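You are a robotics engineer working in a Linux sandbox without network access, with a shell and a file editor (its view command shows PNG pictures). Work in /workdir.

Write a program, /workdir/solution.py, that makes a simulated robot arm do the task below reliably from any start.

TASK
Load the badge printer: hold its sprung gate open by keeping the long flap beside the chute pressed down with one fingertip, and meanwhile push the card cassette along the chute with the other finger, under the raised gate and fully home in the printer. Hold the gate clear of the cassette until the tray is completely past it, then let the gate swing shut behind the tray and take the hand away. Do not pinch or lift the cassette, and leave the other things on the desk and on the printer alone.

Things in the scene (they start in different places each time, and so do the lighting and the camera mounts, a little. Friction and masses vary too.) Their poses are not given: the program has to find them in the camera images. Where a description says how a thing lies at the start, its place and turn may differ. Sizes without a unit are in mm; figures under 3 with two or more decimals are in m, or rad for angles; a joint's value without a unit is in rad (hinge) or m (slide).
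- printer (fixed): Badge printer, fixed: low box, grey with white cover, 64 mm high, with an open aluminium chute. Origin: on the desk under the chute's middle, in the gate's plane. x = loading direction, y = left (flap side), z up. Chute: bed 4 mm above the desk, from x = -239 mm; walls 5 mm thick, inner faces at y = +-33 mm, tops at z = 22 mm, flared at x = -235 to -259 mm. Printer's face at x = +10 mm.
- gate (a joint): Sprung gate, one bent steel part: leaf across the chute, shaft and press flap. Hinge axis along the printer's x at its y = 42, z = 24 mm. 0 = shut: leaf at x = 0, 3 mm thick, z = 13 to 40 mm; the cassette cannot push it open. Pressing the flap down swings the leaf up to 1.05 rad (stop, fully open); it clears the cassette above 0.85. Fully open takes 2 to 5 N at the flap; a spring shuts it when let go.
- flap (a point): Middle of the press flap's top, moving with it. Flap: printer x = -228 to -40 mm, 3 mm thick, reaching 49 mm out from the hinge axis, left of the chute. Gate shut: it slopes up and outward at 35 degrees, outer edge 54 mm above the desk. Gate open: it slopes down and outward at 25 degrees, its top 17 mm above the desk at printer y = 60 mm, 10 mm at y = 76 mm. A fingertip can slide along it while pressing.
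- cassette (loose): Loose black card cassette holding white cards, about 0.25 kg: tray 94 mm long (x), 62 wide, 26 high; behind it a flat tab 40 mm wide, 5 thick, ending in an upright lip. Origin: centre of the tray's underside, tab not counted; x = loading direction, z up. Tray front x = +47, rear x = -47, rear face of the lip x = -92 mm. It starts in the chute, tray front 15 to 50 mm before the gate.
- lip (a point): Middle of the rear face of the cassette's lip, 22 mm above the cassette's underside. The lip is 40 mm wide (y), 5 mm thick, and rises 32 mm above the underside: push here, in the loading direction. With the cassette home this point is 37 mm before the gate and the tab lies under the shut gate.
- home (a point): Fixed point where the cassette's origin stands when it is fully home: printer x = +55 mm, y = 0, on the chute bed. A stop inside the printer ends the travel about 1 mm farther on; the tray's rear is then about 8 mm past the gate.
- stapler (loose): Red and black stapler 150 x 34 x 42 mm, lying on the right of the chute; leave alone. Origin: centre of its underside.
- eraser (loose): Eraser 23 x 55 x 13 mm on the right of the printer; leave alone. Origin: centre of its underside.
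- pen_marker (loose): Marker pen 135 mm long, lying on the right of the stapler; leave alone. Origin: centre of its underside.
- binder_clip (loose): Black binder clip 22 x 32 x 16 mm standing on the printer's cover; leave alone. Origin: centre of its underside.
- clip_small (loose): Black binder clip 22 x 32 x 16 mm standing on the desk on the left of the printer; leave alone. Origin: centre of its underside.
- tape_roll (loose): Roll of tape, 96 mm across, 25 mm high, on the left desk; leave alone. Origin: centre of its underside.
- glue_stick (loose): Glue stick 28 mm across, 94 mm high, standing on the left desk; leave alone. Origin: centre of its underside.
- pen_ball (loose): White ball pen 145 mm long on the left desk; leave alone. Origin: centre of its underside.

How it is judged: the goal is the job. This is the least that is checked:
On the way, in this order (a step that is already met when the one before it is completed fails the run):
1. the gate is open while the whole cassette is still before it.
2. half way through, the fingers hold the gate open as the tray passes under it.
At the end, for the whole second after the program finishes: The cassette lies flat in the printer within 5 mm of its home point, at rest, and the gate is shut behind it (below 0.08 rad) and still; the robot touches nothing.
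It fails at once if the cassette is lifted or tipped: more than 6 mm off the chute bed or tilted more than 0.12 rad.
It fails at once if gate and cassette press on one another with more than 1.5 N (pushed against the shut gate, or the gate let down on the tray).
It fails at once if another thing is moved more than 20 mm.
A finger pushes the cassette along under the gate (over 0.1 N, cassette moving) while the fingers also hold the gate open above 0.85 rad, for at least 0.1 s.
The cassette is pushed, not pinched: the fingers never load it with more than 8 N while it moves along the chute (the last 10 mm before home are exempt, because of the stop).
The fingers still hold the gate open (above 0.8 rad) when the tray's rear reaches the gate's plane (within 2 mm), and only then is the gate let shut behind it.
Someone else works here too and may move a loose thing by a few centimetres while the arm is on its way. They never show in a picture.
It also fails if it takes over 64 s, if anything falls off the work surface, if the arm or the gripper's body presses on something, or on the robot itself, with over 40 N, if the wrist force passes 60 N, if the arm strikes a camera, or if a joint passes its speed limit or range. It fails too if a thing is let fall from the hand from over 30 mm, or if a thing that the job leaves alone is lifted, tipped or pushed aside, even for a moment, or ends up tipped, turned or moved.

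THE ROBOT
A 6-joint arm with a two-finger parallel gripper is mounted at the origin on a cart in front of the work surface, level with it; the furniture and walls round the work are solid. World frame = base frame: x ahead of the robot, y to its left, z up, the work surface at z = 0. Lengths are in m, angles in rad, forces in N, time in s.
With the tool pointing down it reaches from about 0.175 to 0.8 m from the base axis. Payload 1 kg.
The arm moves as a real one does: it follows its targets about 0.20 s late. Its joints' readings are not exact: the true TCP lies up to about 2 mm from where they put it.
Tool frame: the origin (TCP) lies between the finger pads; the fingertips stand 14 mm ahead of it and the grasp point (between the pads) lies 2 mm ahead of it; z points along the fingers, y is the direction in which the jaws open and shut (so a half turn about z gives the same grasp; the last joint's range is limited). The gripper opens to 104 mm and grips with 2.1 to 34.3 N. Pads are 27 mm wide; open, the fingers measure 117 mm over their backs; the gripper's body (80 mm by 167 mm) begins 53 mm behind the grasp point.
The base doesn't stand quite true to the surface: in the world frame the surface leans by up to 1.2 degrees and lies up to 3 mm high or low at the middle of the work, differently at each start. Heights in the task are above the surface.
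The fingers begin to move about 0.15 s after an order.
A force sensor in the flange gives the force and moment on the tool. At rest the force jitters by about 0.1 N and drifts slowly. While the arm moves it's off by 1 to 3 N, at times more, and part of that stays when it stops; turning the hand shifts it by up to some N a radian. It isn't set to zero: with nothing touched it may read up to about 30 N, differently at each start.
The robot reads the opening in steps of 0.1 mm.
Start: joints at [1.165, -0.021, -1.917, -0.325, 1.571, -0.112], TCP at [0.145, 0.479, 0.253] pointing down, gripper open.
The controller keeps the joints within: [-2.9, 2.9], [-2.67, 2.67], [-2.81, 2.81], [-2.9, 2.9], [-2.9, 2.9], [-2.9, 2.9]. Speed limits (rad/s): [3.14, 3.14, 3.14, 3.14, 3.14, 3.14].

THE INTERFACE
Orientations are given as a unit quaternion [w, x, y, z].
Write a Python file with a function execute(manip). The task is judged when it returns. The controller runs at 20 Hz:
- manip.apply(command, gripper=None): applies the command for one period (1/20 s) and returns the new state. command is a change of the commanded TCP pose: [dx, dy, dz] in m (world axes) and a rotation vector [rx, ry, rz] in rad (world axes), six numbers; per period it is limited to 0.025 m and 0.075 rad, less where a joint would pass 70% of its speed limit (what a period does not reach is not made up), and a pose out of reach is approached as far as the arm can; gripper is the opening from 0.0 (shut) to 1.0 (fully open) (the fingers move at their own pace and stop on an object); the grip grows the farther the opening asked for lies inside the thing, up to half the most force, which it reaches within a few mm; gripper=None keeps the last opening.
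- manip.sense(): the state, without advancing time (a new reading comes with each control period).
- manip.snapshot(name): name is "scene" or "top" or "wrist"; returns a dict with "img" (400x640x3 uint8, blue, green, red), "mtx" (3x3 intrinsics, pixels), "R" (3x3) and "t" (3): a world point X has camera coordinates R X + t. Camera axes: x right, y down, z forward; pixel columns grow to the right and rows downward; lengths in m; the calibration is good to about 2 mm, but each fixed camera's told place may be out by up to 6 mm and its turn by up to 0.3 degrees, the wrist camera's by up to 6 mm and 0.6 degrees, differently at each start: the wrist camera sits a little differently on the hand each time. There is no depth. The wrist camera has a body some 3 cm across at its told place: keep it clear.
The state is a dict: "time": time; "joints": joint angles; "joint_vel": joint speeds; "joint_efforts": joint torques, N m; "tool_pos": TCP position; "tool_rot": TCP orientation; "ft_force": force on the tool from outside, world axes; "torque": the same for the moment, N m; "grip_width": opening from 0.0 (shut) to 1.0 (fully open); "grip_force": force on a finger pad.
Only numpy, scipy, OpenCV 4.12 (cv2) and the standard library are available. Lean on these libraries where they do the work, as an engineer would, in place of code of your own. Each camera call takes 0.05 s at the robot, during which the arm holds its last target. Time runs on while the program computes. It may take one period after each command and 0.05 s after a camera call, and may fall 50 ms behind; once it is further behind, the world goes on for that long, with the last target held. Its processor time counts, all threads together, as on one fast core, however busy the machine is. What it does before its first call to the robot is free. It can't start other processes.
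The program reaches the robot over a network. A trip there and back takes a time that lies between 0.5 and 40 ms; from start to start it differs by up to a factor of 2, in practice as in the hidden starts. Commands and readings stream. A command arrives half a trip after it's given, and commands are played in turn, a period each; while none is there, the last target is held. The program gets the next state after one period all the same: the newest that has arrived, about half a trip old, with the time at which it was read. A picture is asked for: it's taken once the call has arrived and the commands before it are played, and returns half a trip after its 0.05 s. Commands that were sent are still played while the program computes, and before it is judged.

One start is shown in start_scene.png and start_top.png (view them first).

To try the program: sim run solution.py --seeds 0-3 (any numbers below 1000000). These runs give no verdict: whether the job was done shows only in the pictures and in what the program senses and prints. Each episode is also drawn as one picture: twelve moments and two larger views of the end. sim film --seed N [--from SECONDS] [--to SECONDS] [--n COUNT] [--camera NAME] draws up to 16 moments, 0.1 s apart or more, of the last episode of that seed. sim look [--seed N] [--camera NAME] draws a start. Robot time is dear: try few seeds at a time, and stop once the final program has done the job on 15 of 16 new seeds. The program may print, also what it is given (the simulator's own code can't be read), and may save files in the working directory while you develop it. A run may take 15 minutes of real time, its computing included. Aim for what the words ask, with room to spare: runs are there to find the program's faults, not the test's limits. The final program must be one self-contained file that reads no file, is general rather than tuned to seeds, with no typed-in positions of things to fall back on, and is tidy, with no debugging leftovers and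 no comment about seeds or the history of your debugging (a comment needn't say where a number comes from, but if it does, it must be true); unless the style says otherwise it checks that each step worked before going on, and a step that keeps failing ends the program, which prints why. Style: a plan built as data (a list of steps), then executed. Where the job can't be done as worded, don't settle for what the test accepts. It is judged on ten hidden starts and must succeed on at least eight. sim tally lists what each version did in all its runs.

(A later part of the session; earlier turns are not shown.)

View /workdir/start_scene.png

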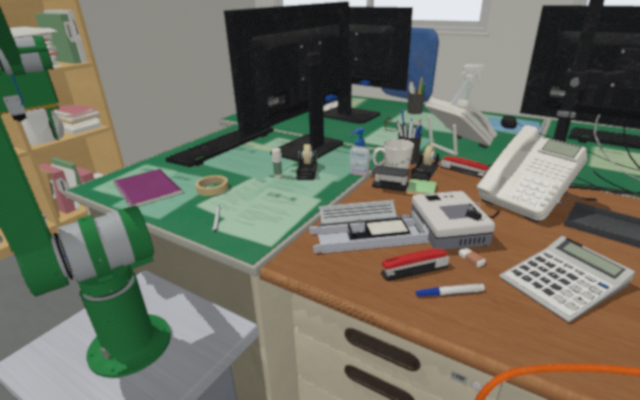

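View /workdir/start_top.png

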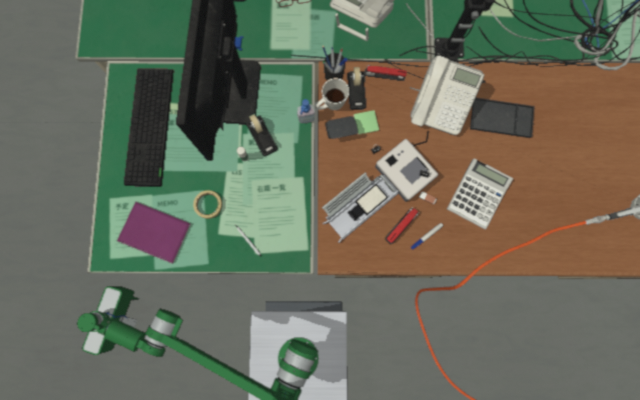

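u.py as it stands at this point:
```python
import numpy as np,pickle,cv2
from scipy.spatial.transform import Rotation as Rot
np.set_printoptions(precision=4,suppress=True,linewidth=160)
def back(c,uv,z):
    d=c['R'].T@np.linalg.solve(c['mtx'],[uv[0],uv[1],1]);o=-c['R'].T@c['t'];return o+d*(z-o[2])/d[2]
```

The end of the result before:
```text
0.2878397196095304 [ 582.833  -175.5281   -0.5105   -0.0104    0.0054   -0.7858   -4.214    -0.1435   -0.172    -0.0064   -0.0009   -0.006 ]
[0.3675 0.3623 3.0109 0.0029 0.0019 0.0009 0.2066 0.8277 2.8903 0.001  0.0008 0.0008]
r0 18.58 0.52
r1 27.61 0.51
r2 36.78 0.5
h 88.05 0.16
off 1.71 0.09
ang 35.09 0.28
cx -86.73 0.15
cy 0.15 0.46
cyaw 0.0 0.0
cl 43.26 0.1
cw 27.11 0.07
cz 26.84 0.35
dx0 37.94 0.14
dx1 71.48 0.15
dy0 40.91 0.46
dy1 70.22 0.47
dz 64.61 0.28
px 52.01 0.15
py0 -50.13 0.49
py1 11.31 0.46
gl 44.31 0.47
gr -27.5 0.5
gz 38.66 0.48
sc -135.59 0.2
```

```bash
cd /workdir; cat > r.py <<'E'
from u import *
o=pickle.load(open('d/p0.pkl','rb'));w=pickle.load(open('d/p1.pkl','rb'))
Rp=Rot.from_rotvec([-0.0104,0.0054,-0.7858]);t=np.array([582.8,-175.5,-.5])
def rect(c,z,he=False):
    xs=np.arange(-280,200,.25);ys=np.arange(110,-110,-.25);X,Y=np.meshgrid(xs,ys)
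    P=(Rp.apply(np.c_[X.ravel(),Y.ravel(),np.full(X.size,z)])+t)/1000@c['R'].T+c['t']
    if he:P=Rot.from_rotvec([-.0064,-.0009,-.006]).apply(P)+np.array([-4.2,-.14,-.17])/1000
    u=P@c['mtx'].T;u=(u[:,:2]/u[:,2:]).reshape(*X.shape,2).astype('f4')
    im=cv2.remap(c['img'],u,None,cv2.INTER_CUBIC)
    for x in range(-280,200,20):cv2.line(im,((x+280)*4,0),((x+280)*4,15),(0,0,255));cv2.putText(im,str(x),((x+280)*4,28),0,.45,(0,0,255))
    for y in range(-100,110,20):cv2.line(im,(0,(110-y)*4),(15,(110-y)*4),(0,0,255));cv2.putText(im,str(y),(18,(110-y)*4),0,.45,(0,0,255))
    return im
cv2.imwrite('m.png',np.vstack([rect(o['top'],64),rect(w[4]['wrist'],22,True)]))
E
python3 r.py
```

View /workdir/m.png

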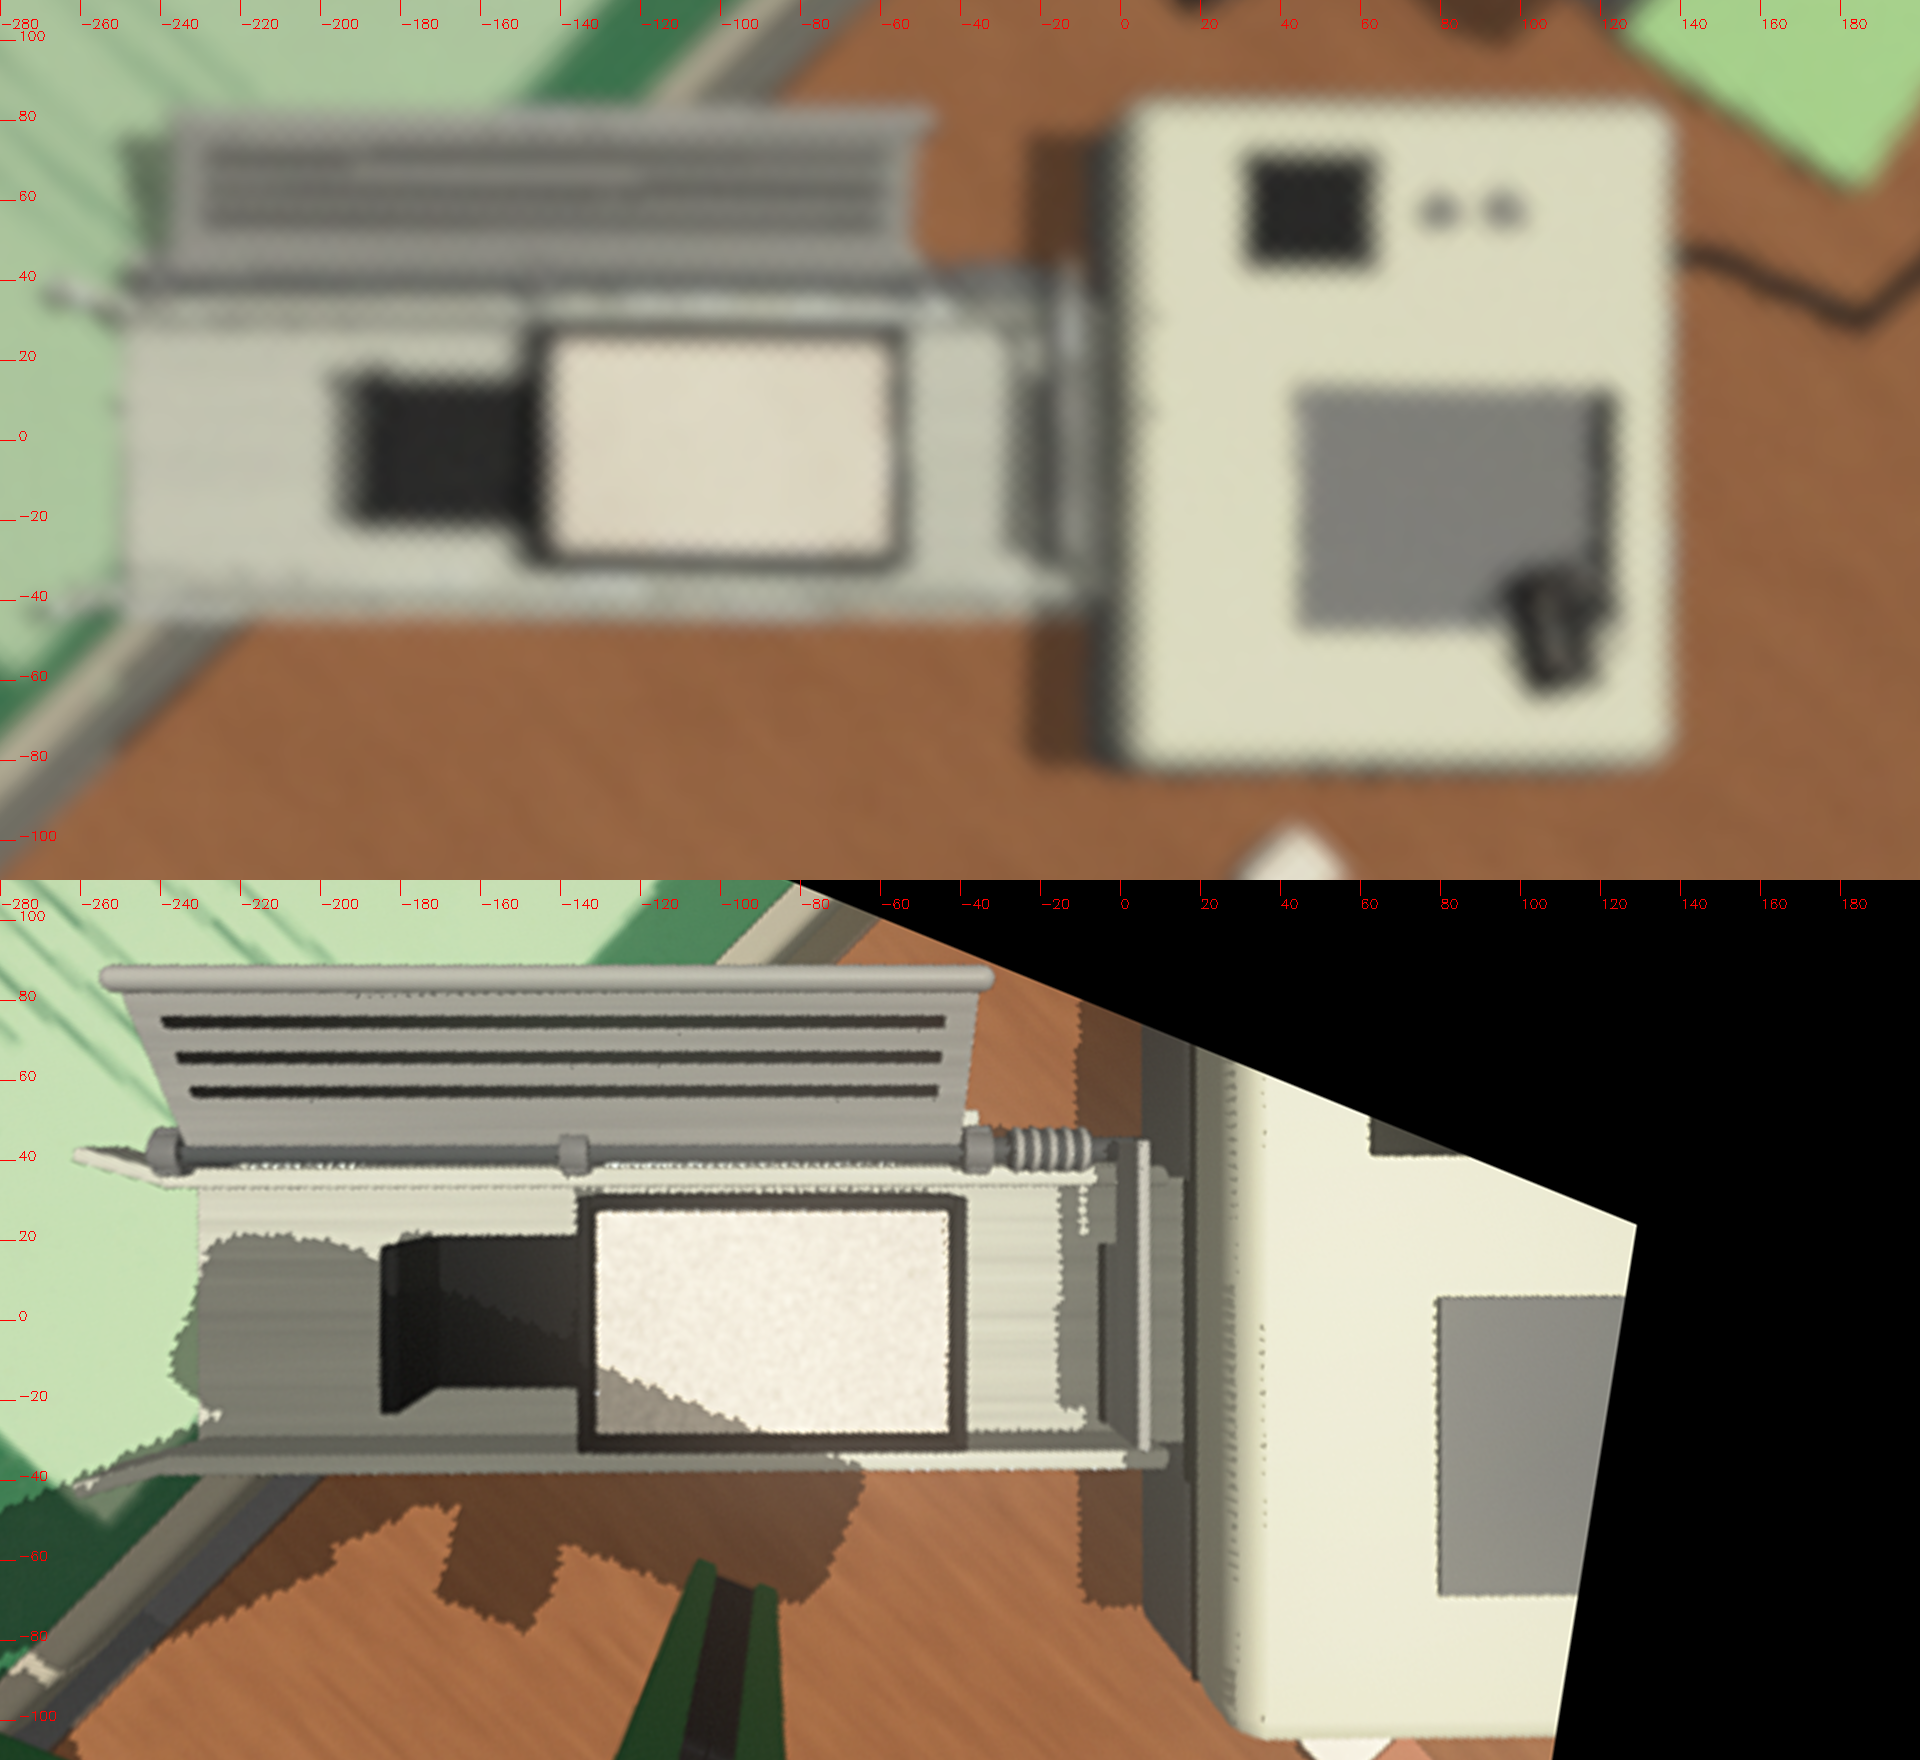

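```bash
cd /workdir; cat > solution.py <<'E'
"""Load the badge printer: one fingertip holds the flap down while the other pushes the cassette.

The top camera finds the printer roughly. Several wrist views then fix its full pose together
with the wrist camera's true mounting. The height that holds the gate open and the end of the
cassette's travel are both found by touch. PLAN, at the end of the file, lists the steps.

Lengths are in m; places are in the printer's frame unless they are called world.
"""
import itertools
from collections import namedtuple

import cv2
import numpy as np
from scipy.ndimage import map_coordinates
from scipy.optimize import least_squares
from scipy.spatial.transform import Rotation

MM = 1e-3
PERIOD = 0.05

# Hand
TIP_AHEAD = 14 * MM
PAD_HALF_WIDTH = 13.5 * MM
FINGER_THICKNESS = 6.5 * MM
FULL_OPENING = 104 * MM

# Printer, gate and cassette
HINGE = np.array([0, 42, 24]) * MM
FLAP_SLOPE_SHUT = np.radians(35)
FLAP_HALF_THICKNESS = 1.5 * MM
FLAP_REAR = -228 * MM
GATE_STOP = 1.05
LIP_X = -92 * MM
TRAY_HALF_LENGTH = 47 * MM
HOME_X = 55 * MM

# The stroke
PRESS_Y = 70 * MM
OPENING = PRESS_Y - FINGER_THICKNESS / 2
HAND_Y = PRESS_Y - OPENING / 2
HOVER_Z = 70 * MM
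LIP_GAP = 7 * MM


class StepFailed(Exception):
    """A step's check did not pass."""


def require(condition, reason):
    if not condition:
        raise StepFailed(reason)


# ---------------------------------------------------------------- geometry

def transform(shift=(0, 0, 0), rotvec=(0, 0, 0)):
    """4x4 rigid transform."""
    matrix = np.eye(4)
    matrix[:3, :3] = Rotation.from_rotvec(rotvec).as_matrix()
    matrix[:3, 3] = shift
    return matrix


def nudge(six):
    return transform(six[:3], six[3:])


def carry(matrix, points):
    return points @ matrix[:3, :3].T + matrix[:3, 3]


def tool_pose(state):
    turn = Rotation.from_quat(state["tool_rot"], scalar_first=True)
    return transform(state["tool_pos"], turn.as_rotvec())


def gate_pose(angle):
    """Flap frame (origin on the hinge, y outward along the flap) in the printer's frame."""
    return transform(HINGE, (FLAP_SLOPE_SHUT - angle, 0, 0))


def press_height(angle):
    """Height of the flap's top under the pressing fingertip."""
    slope = FLAP_SLOPE_SHUT - angle
    return HINGE[2] + (PRESS_Y - HINGE[1]) * np.tan(slope) + FLAP_HALF_THICKNESS / np.cos(slope)


# ---------------------------------------------------------------- edge models
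# A model is an (n, 3, 3) array. Each sample holds a point on an edge, a neighbour along
# the edge and a neighbour on the edge's bright side. The builders take mm.

def edge(start, end, bright, spacing=5):
    start, end = np.array(start, float), np.array(end, float)
    length = np.linalg.norm(end - start)
    count = max(3, round(length / spacing))
    points = start + np.outer((np.arange(count) + 1) / (count + 1), end - start)
    return np.stack([points, points + (end - start) / length, points + bright], axis=1) * MM


def dark_patch(x0, x1, y0, y1, z, spacing=5):
    """Sides of a level dark rectangle, in the order rear, right, left, front."""
    return [edge((x0, y0, z), (x0, y1, z), (-1, 0, 0), spacing),
            edge((x0, y0, z), (x1, y0, z), (0, -1, 0), spacing),
            edge((x0, y1, z), (x1, y1, z), (0, 1, 0), spacing),
            edge((x1, y0, z), (x1, y1, z), (1, 0, 0), spacing)]


STRIPES = np.vstack([side for r in (18.6, 27.6, 36.8)
                     for side in dark_patch(-222, -46, r - 1.2, r + 1.2, 1.7, spacing=8)])
COVER = np.vstack(dark_patch(39.5, 73.1, 40.9, 70.2, 64.6, spacing=3)
                  + dark_patch(53.6, 100, -50.1, 11.3, 64.6)[:3])
PRINTER = np.vstack([carry(gate_pose(0), STRIPES), COVER])
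LIP = edge((-92, -20, 36), (-92, 20, 36), (-1, 0, 0), spacing=2)
TAB = np.vstack([edge((-82, y, 9), (-58, y, 9), (0, np.sign(y), 0)) for y in (-20, 20)])
CARDS = edge((-43.2, -27, 26.8), (-43.2, 27, 26.8), (1, 0, 0), spacing=3)

# The printer from above as (x0, x1, y0, y1 in mm, brightness), painted in this order.
TOP_PATCHES = [(-245, 0, -40, 36, 0.8), (-230, -42, 40, 82, 0.5), (10, 145, -83, 83, 1.0),
               (39, 73, 41, 70, 0.1), (54, 131, -50, 11, 0.55)]
DESK_BRIGHTNESS = 0.3


# ---------------------------------------------------------------- vision

def find_from_above(shot):
    """Rough printer pose and its match score, by template matching on a map of the desk."""
    cell, height = 4 * MM, 55 * MM
    corner, size = np.array([0.1, -0.65]), (210, 280)
    plane = np.array([[cell, 0, corner[0]], [0, cell, corner[1]], [0, 0, height]])
    to_image = shot["mtx"] @ (shot["R"] @ plane + np.outer(shot["t"], [0, 0, 1]))
    whiteness = shot["img"].min(axis=2).astype(np.float32)
    desk = cv2.warpPerspective(whiteness, to_image, size,
                               flags=cv2.INTER_LINEAR | cv2.WARP_INVERSE_MAP)

    middle = 65
    template = np.zeros((2 * middle + 1,) * 2, np.float32)
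    for x0, x1, y0, y1, brightness in TOP_PATCHES:
        u0, u1, v0, v1 = (middle + round(v * MM / cell) for v in (x0, x1, y0, y1))
        cv2.rectangle(template, (u0, v0), (u1, v1), brightness - DESK_BRIGHTNESS, -1)

    def detail(image):
        return cv2.GaussianBlur(image, (0, 0), 1) - cv2.GaussianBlur(image, (0, 0), 5)

    desk, template = detail(desk), detail(template)

    def match(degrees):
        turn = cv2.getRotationMatrix2D((middle, middle), -float(degrees), 1)
        turned = cv2.warpAffine(template, turn, template.shape)
        _, score, _, place = cv2.minMaxLoc(cv2.matchTemplate(desk, turned, cv2.TM_CCORR_NORMED))
        return score, degrees, place

    _, rough, _ = max(map(match, range(-180, 180, 4)))
    score, degrees, place = max(map(match, rough + np.arange(-3, 3.1, 0.5)))
    x, y = corner + (np.array(place) + middle) * cell
    return transform((x, y, 0), (0, 0, np.radians(degrees))), score


Matches = namedtuple("Matches", "points pixels normals")


class View:
    """A wrist picture. Its methods take `seen`, the pose of a model in the camera's frame."""

    def __init__(self, shot, state):
        self.mtx = shot["mtx"]
        self.tool = tool_pose(state)
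        self.told = transform(shot["t"], Rotation.from_matrix(shot["R"]).as_rotvec())
        grey = cv2.cvtColor(shot["img"], cv2.COLOR_BGR2GRAY).astype(np.float32)
        grey = cv2.GaussianBlur(grey, (0, 0), 0.7)
        self.free = self._clear_of_hand(grey.shape, state["grip_width"] * FULL_OPENING / 2)
        self.slope = np.array([cv2.Sobel(grey, cv2.CV_32F, *d, scale=1 / 8)
                               for d in ((1, 0), (0, 1))])
        self.contrast = self.slope * self.free / (cv2.GaussianBlur(grey, (0, 0), 1.5) + 10)

    def _clear_of_hand(self, shape, half_opening):
        """Mask of the pixels that neither the fingers nor the gripper's body can cover."""
        free = np.ones(shape, np.uint8)
        fingers = [[(x * MM, side * (half_opening + y * MM), z * MM) for x in (-19, 19)
                    for y, z in ((-6, 18), (13, 18), (-6, -50), (28, -50))] for side in (-1, 1)]
        for finger in fingers:
            outline = self.project(carry(self.told @ self.tool, np.array(finger)))
            cv2.fillConvexPoly(free, cv2.convexHull(outline.astype(np.int32)), 0)
        free[int(0.81 * shape[0]):] = 0
        free[:3] = free[:, :3] = free[:, -3:] = 0
        return free

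    def project(self, points):
        pixels = points @ self.mtx.T
        return pixels[..., :2] / pixels[..., 2:]

    def _outline(self, model, seen):
        """Pixels of a model's samples and their unit normals toward the bright side."""
        here, along, bright = self.project(carry(seen, model)).transpose(1, 0, 2)
        normals = (along - here)[:, ::-1] * (1, -1)
        normals *= np.sign(np.sum(normals * (bright - here), axis=1, keepdims=True))
        return here, normals / (np.linalg.norm(normals, axis=1, keepdims=True) + 1e-12)

    def _across(self, field, pixels, normals):
        """A gradient field's component along the normals."""
        where = [pixels[..., 1], pixels[..., 0]]
        return sum(map_coordinates(field[k], where, order=1) * normals[..., k] for k in (0, 1))

    def scores(self, model, seen, shifts=np.zeros((1, 3))):
        """How well the model lies on edges, for each shift in the model's frame."""
        _, normals = self._outline(model, seen)
        points = carry(seen, model[:, 0]) + (shifts @ seen[:3, :3].T)[:, None]
        return np.tanh(self._across(self.contrast, self.project(points), normals) / 0.3).mean(axis=1)

    def search(self, model, seen, xs, ys, zs=(0,), yaws=(0,)):
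        """The best pose on a grid round `seen`."""
        shifts = np.array(list(itertools.product(xs, ys, zs)), float)
        turned = [seen @ transform(rotvec=(0, 0, yaw)) for yaw in yaws]
        table = np.array([self.scores(model, pose, shifts) for pose in turned])
        i, j = np.unravel_index(table.argmax(), table.shape)
        return turned[i] @ transform(shifts[j])

    def match(self, model, seen, reach=3.0):
        """The strongest edge within `reach` pixels of each sample that has one."""
        here, normals = self._outline(model, seen)
        step = 0.25
        offsets = np.arange(-reach, reach + step, step)
        lines = here[:, None] + offsets[:, None] * normals[:, None]
        profile = self._across(self.slope, lines, normals[:, None])
        peak = profile.argmax(axis=1)
        weights = np.maximum(profile - 0.6 * profile.max(axis=1, keepdims=True), 0) + 1e-9
        weights *= np.abs(offsets - offsets[peak, None]) <= 1.5
        pixels = here + normals * (weights @ offsets / weights.sum(axis=1))[:, None]
        good = ((peak > 0) & (peak < len(offsets) - 1)
                & (self._across(self.contrast, pixels, normals) > 0.06))
        return Matches(model[good, 0], pixels[good], normals[good])

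    def misfit(self, matches, seen):
        """Distance in pixels from each projected sample to its matched edge."""
        errors = self.project(carry(seen, matches.points)) - matches.pixels
        return np.sum(errors * matches.normals, axis=1)

    def fit(self, model, seen, move, spread):
        """Fit the parameters of `move(parameters)`, a transform applied after `seen`."""
        spread = np.array(spread)
        found = np.zeros(len(spread))
        for reach in (4.0, 2.5):
            matches = self.match(model, seen @ move(found * spread), reach)
            found = robust_fit(lambda p: self.misfit(matches, seen @ move(p * spread)), found)
        return found * spread, matches


def robust_fit(misfit, start):
    """Least squares on pixel misfits, for parameters scaled to an expected spread of one."""
    def residuals(parameters):
        errors = misfit(parameters) / 0.5
        return np.r_[errors / (1 + errors ** 2) ** 0.25, parameters]

    return least_squares(residuals, start, method="lm", xtol=1e-5, ftol=1e-6, max_nfev=400).x


def span(half_width, step):
    count = round(half_width / step)
    return np.arange(-count, count + 1) * step


class Survey:
    """Joint estimate of the printer's pose, the camera's mounting and the hand's true lean."""

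    SPREAD = np.r_[[15 * MM] * 3, [0.03] * 3, [4 * MM] * 3, [0.008] * 3, [0.004] * 3]

    def __init__(self, rough_pose):
        self.rough_pose = rough_pose
        self.parameters = np.zeros(len(self.SPREAD))
        self.sightings = []

    @property
    def printer(self):
        """The printer's pose in the world."""
        return self.rough_pose @ nudge((self.parameters * self.SPREAD)[:6])

    def seen(self, view, parameters=None):
        """The printer's pose in the frame of a view's camera."""
        p = (self.parameters if parameters is None else parameters) * self.SPREAD
        tcp = view.tool[:3, 3]
        lean = transform(tcp, p[12:]) @ transform(-tcp)
        return nudge(p[6:12]) @ view.told @ lean @ self.rough_pose @ nudge(p[:6])

    def misfit(self, parameters):
        return np.concatenate([view.misfit(matches, self.seen(view, parameters))
                               for view, matches in self.sightings])

    def add(self, view):
        reach, turn = ((24, 0.06), (14, 0.02), (7, 0.01))[min(len(self.sightings), 2)]
        wide, fine = span(reach * MM, 1.4 * MM), span(4 * MM, 0.8 * MM)
        seen = view.search(PRINTER, self.seen(view), wide, wide, yaws=span(turn, 0.01))
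        seen = view.search(PRINTER, seen, fine, fine, zs=span(12 * MM, 2 * MM))
        step, matches = view.fit(PRINTER, seen, nudge, [4 * MM] * 3 + [0.02] * 3)
        close = np.abs(view.misfit(matches, seen @ nudge(step))) < 1
        require(close.sum() >= 60 and close.mean() > 0.8,
                f"the printer is not recognised in the wrist picture ({close.sum()} edge points)")
        self.sightings.append((view, matches))
        self.parameters = robust_fit(self.misfit, self.parameters)

    def cassette_x(self, view, model, low, high):
        """Where the cassette's origin stands along the chute."""
        seen = self.seen(view)
        best = view.search(model, seen, np.arange(low, high, 0.5 * MM), span(2 * MM, MM))
        (step,), matches = view.fit(LIP, best, lambda p: transform((p[0], 0, 0)), [3 * MM])
        require(len(matches.points) >= len(LIP) / 2 and view.scores(model, best)[0] > 0.25,
                "the cassette's lip is not seen in the chute")
        return (np.linalg.inv(seen) @ best)[0, 3] + step

    def gate_angle(self, view):
        """The gate's angle, from the stripes on its flap."""
        seen = self.seen(view)
        rough = max(np.arange(-0.1, GATE_STOP + 0.15, 0.01),
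                    key=lambda angle: view.scores(STRIPES, seen @ gate_pose(angle))[0])
        (step,), matches = view.fit(STRIPES, seen, lambda p: gate_pose(rough + p[0]), [0.1])
        require(len(matches.points) >= 10, "the flap's stripes are not seen")
        return rough + step


# ---------------------------------------------------------------- arm

class Arm:
    """Straight-line moves that keep track of the commanded world pose."""

    def __init__(self, manip):
        self.manip = manip
        self.state = manip.sense()
        self.settle()

    def tick(self, command=np.zeros(6), opening=None):
        self.state = self.manip.apply(command, None if opening is None else opening / FULL_OPENING)

    def hold(self, seconds):
        """Stay put; returns the mean force over the last quarter second."""
        forces = []
        for _ in range(round(seconds / PERIOD)):
            self.tick()
            forces.append(self.state["ft_force"])
        return np.mean(forces[-5:], axis=0)

    def settle(self):
        """Come to rest in free space and take the pose read there as the target."""
        self.hold(0.6)
        self.target = tool_pose(self.state)

    def step_to(self, pose, opening=None):
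        turn = Rotation.from_matrix(pose[:3, :3] @ self.target[:3, :3].T).as_rotvec()
        self.tick(np.r_[pose[:3, 3] - self.target[:3, 3], turn], opening)
        self.target = pose

    def move(self, goal, speed, opening=None, guard=None):
        """Ease to `goal` at up to `speed`; stops early and returns True once `guard()` holds."""
        start = self.target
        shift = goal[:3, 3] - start[:3, 3]
        turn = Rotation.from_matrix(goal[:3, :3] @ start[:3, :3].T).as_rotvec()
        seconds = max(np.linalg.norm(shift) / speed, np.linalg.norm(turn) / 1.1, PERIOD)
        ramp = max(1, round(min(speed / 0.03 + 3, 10))) if speed > 0.005 else 1
        rates = np.convolve(np.ones(int(np.ceil(seconds / PERIOD))), np.ones(ramp))
        for share in np.cumsum(rates) / rates.sum():
            pose = transform(start[:3, 3] + share * shift, share * turn)
            pose[:3, :3] = pose[:3, :3] @ start[:3, :3]
            self.step_to(pose, opening)
            if guard and guard():
                return True
        return False

    def look(self):
        return View(self.manip.snapshot("wrist"), self.state)

#JOB
E
cat > off.py <<'E'
from u import *
import solution as S,time
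from solution import *
def draw(v,img,model,seen,k=3):
    im=cv2.resize(img,None,fx=k,fy=k,interpolation=cv2.INTER_CUBIC)
    im[cv2.resize(v.free,None,fx=k,fy=k)==0]//=2
    for p in v.project(carry(seen,model[:,0])): cv2.circle(im,tuple(np.round((p+.5)*k-.5).astype(int).tolist()),1,(0,0,255),-1)
    return im
if __name__=='__main__':
    o=pickle.load(open('d/p0.pkl','rb'));w=pickle.load(open('d/p1.pkl','rb'))
    t=time.process_time();P,sc=find_from_above(o['top']);print(P,sc,time.process_time()-t)
    for i in range(1,7):
        c=dict(o['top']);c['img']=cv2.imread(f'pics/look_{i}.png');Q,sc=find_from_above(c);print(Q[:2,3],np.degrees(np.arctan2(Q[1,0],Q[0,0])),sc)
    s=Survey(P);V={}
    for k in (4,1,5,3,2):
        t=time.process_time();V[k]=v=View(w[k]['wrist'],w[k]['s']);s.add(v);e=s.misfit(s.parameters)
        print(k,len(s.sightings[-1][1].points),np.median(abs(e)),e.std(),s.printer[:3,3]*1e3,Rot.from_matrix(s.printer[:3,:3]).as_rotvec(),(s.parameters*s.SPREAD)[6:]*1e3,time.process_time()-t)
    for k,v in V.items():
        try:print(k,s.gate_angle(v),s.cassette_x(v,np.vstack([LIP,TAB,CARDS]),-.15,-.04))
        except StepFailed as e:print(e)
    ims=[draw(V[k],w[k]['wrist']['img'],PRINTER,s.seen(V[k]),1.5) for k in (4,1,5,2)]
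    cv2.imwrite('m.png',np.vstack([np.hstack(ims[:2]),np.hstack(ims[2:])]))
E
python3 off.py
```

View /workdir/m.png

```text
[[ 0.7193  0.6947  0.      0.58  ]
 [-0.6947  0.7193 -0.     -0.17  ]
 [-0.      0.      1.      0.    ]
 [ 0.      0.      0.      1.    ]] 0.5928257703781128 0.2121670360000001
[ 0.58 -0.17] -43.99999999999999 0.5928447842597961
[ 0.532 -0.25 ] -68.00000000000001 0.6153672933578491
[ 0.548 -0.294] -59.5 0.6224824786186218
[ 0.528 -0.23 ] -72.0 0.5840856432914734
[ 0.512 -0.306] -70.0 0.6016330718994141
[ 0.548 -0.266] -49.00000000000001 0.5930619835853577
4 184 0.5074942360247185 0.3144578501144827 [ 579.1438 -170.1942   -1.6281] [-0.0119  0.0205 -0.7792] [-0.012   0.0271  0.1278 -1.6444 -0.6868  0.6613 -0.0552  0.4238 -0.2047] 0.33217666800000023
1 153 0.482973565792461 0.2832302935682216 [ 582.1746 -174.367     0.1875] [-0.0165  0.0004 -0.7783] [ -1.0711   0.2487   0.0376  -1.549  -14.545   -2.9543  -0.7348   5.5403  -0.1938] 0.10365819900000028
5 158 0.4498974033070731 0.2595451058944526 [ 582.1408 -174.8868   -0.1038] [-0.0149  0.0033 -0.7865] [-3.0436  0.636   0.1622 -2.6148 -6.4131 -6.7186  1.5786  5.6651  1.4246] 0.07528763399999994
Traceback (most recent call last):
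  File "/workdir/off.py", line 16, in <module>
    t=time.process_time();V[k]=v=View(w[k]['wrist'],w[k]['s']);s.add(v);e=s.misfit(s.parameters)
                                                               ~~~~~^^^
  File "/workdir/solution.py", line 294, in add
    require(close.sum() >= 60 and close.mean() > 0.8,
    ~~~~~~~^^^^^^^^^^^^^^^^^^^^^^^^^^^^^^^^^^^^^^^^^^
  File "/workdir/solution.py", line 51, in require
    raise StepFailed(reason)
solution.StepFailed: the printer is not recognised in the wrist picture (54 edge points)
```

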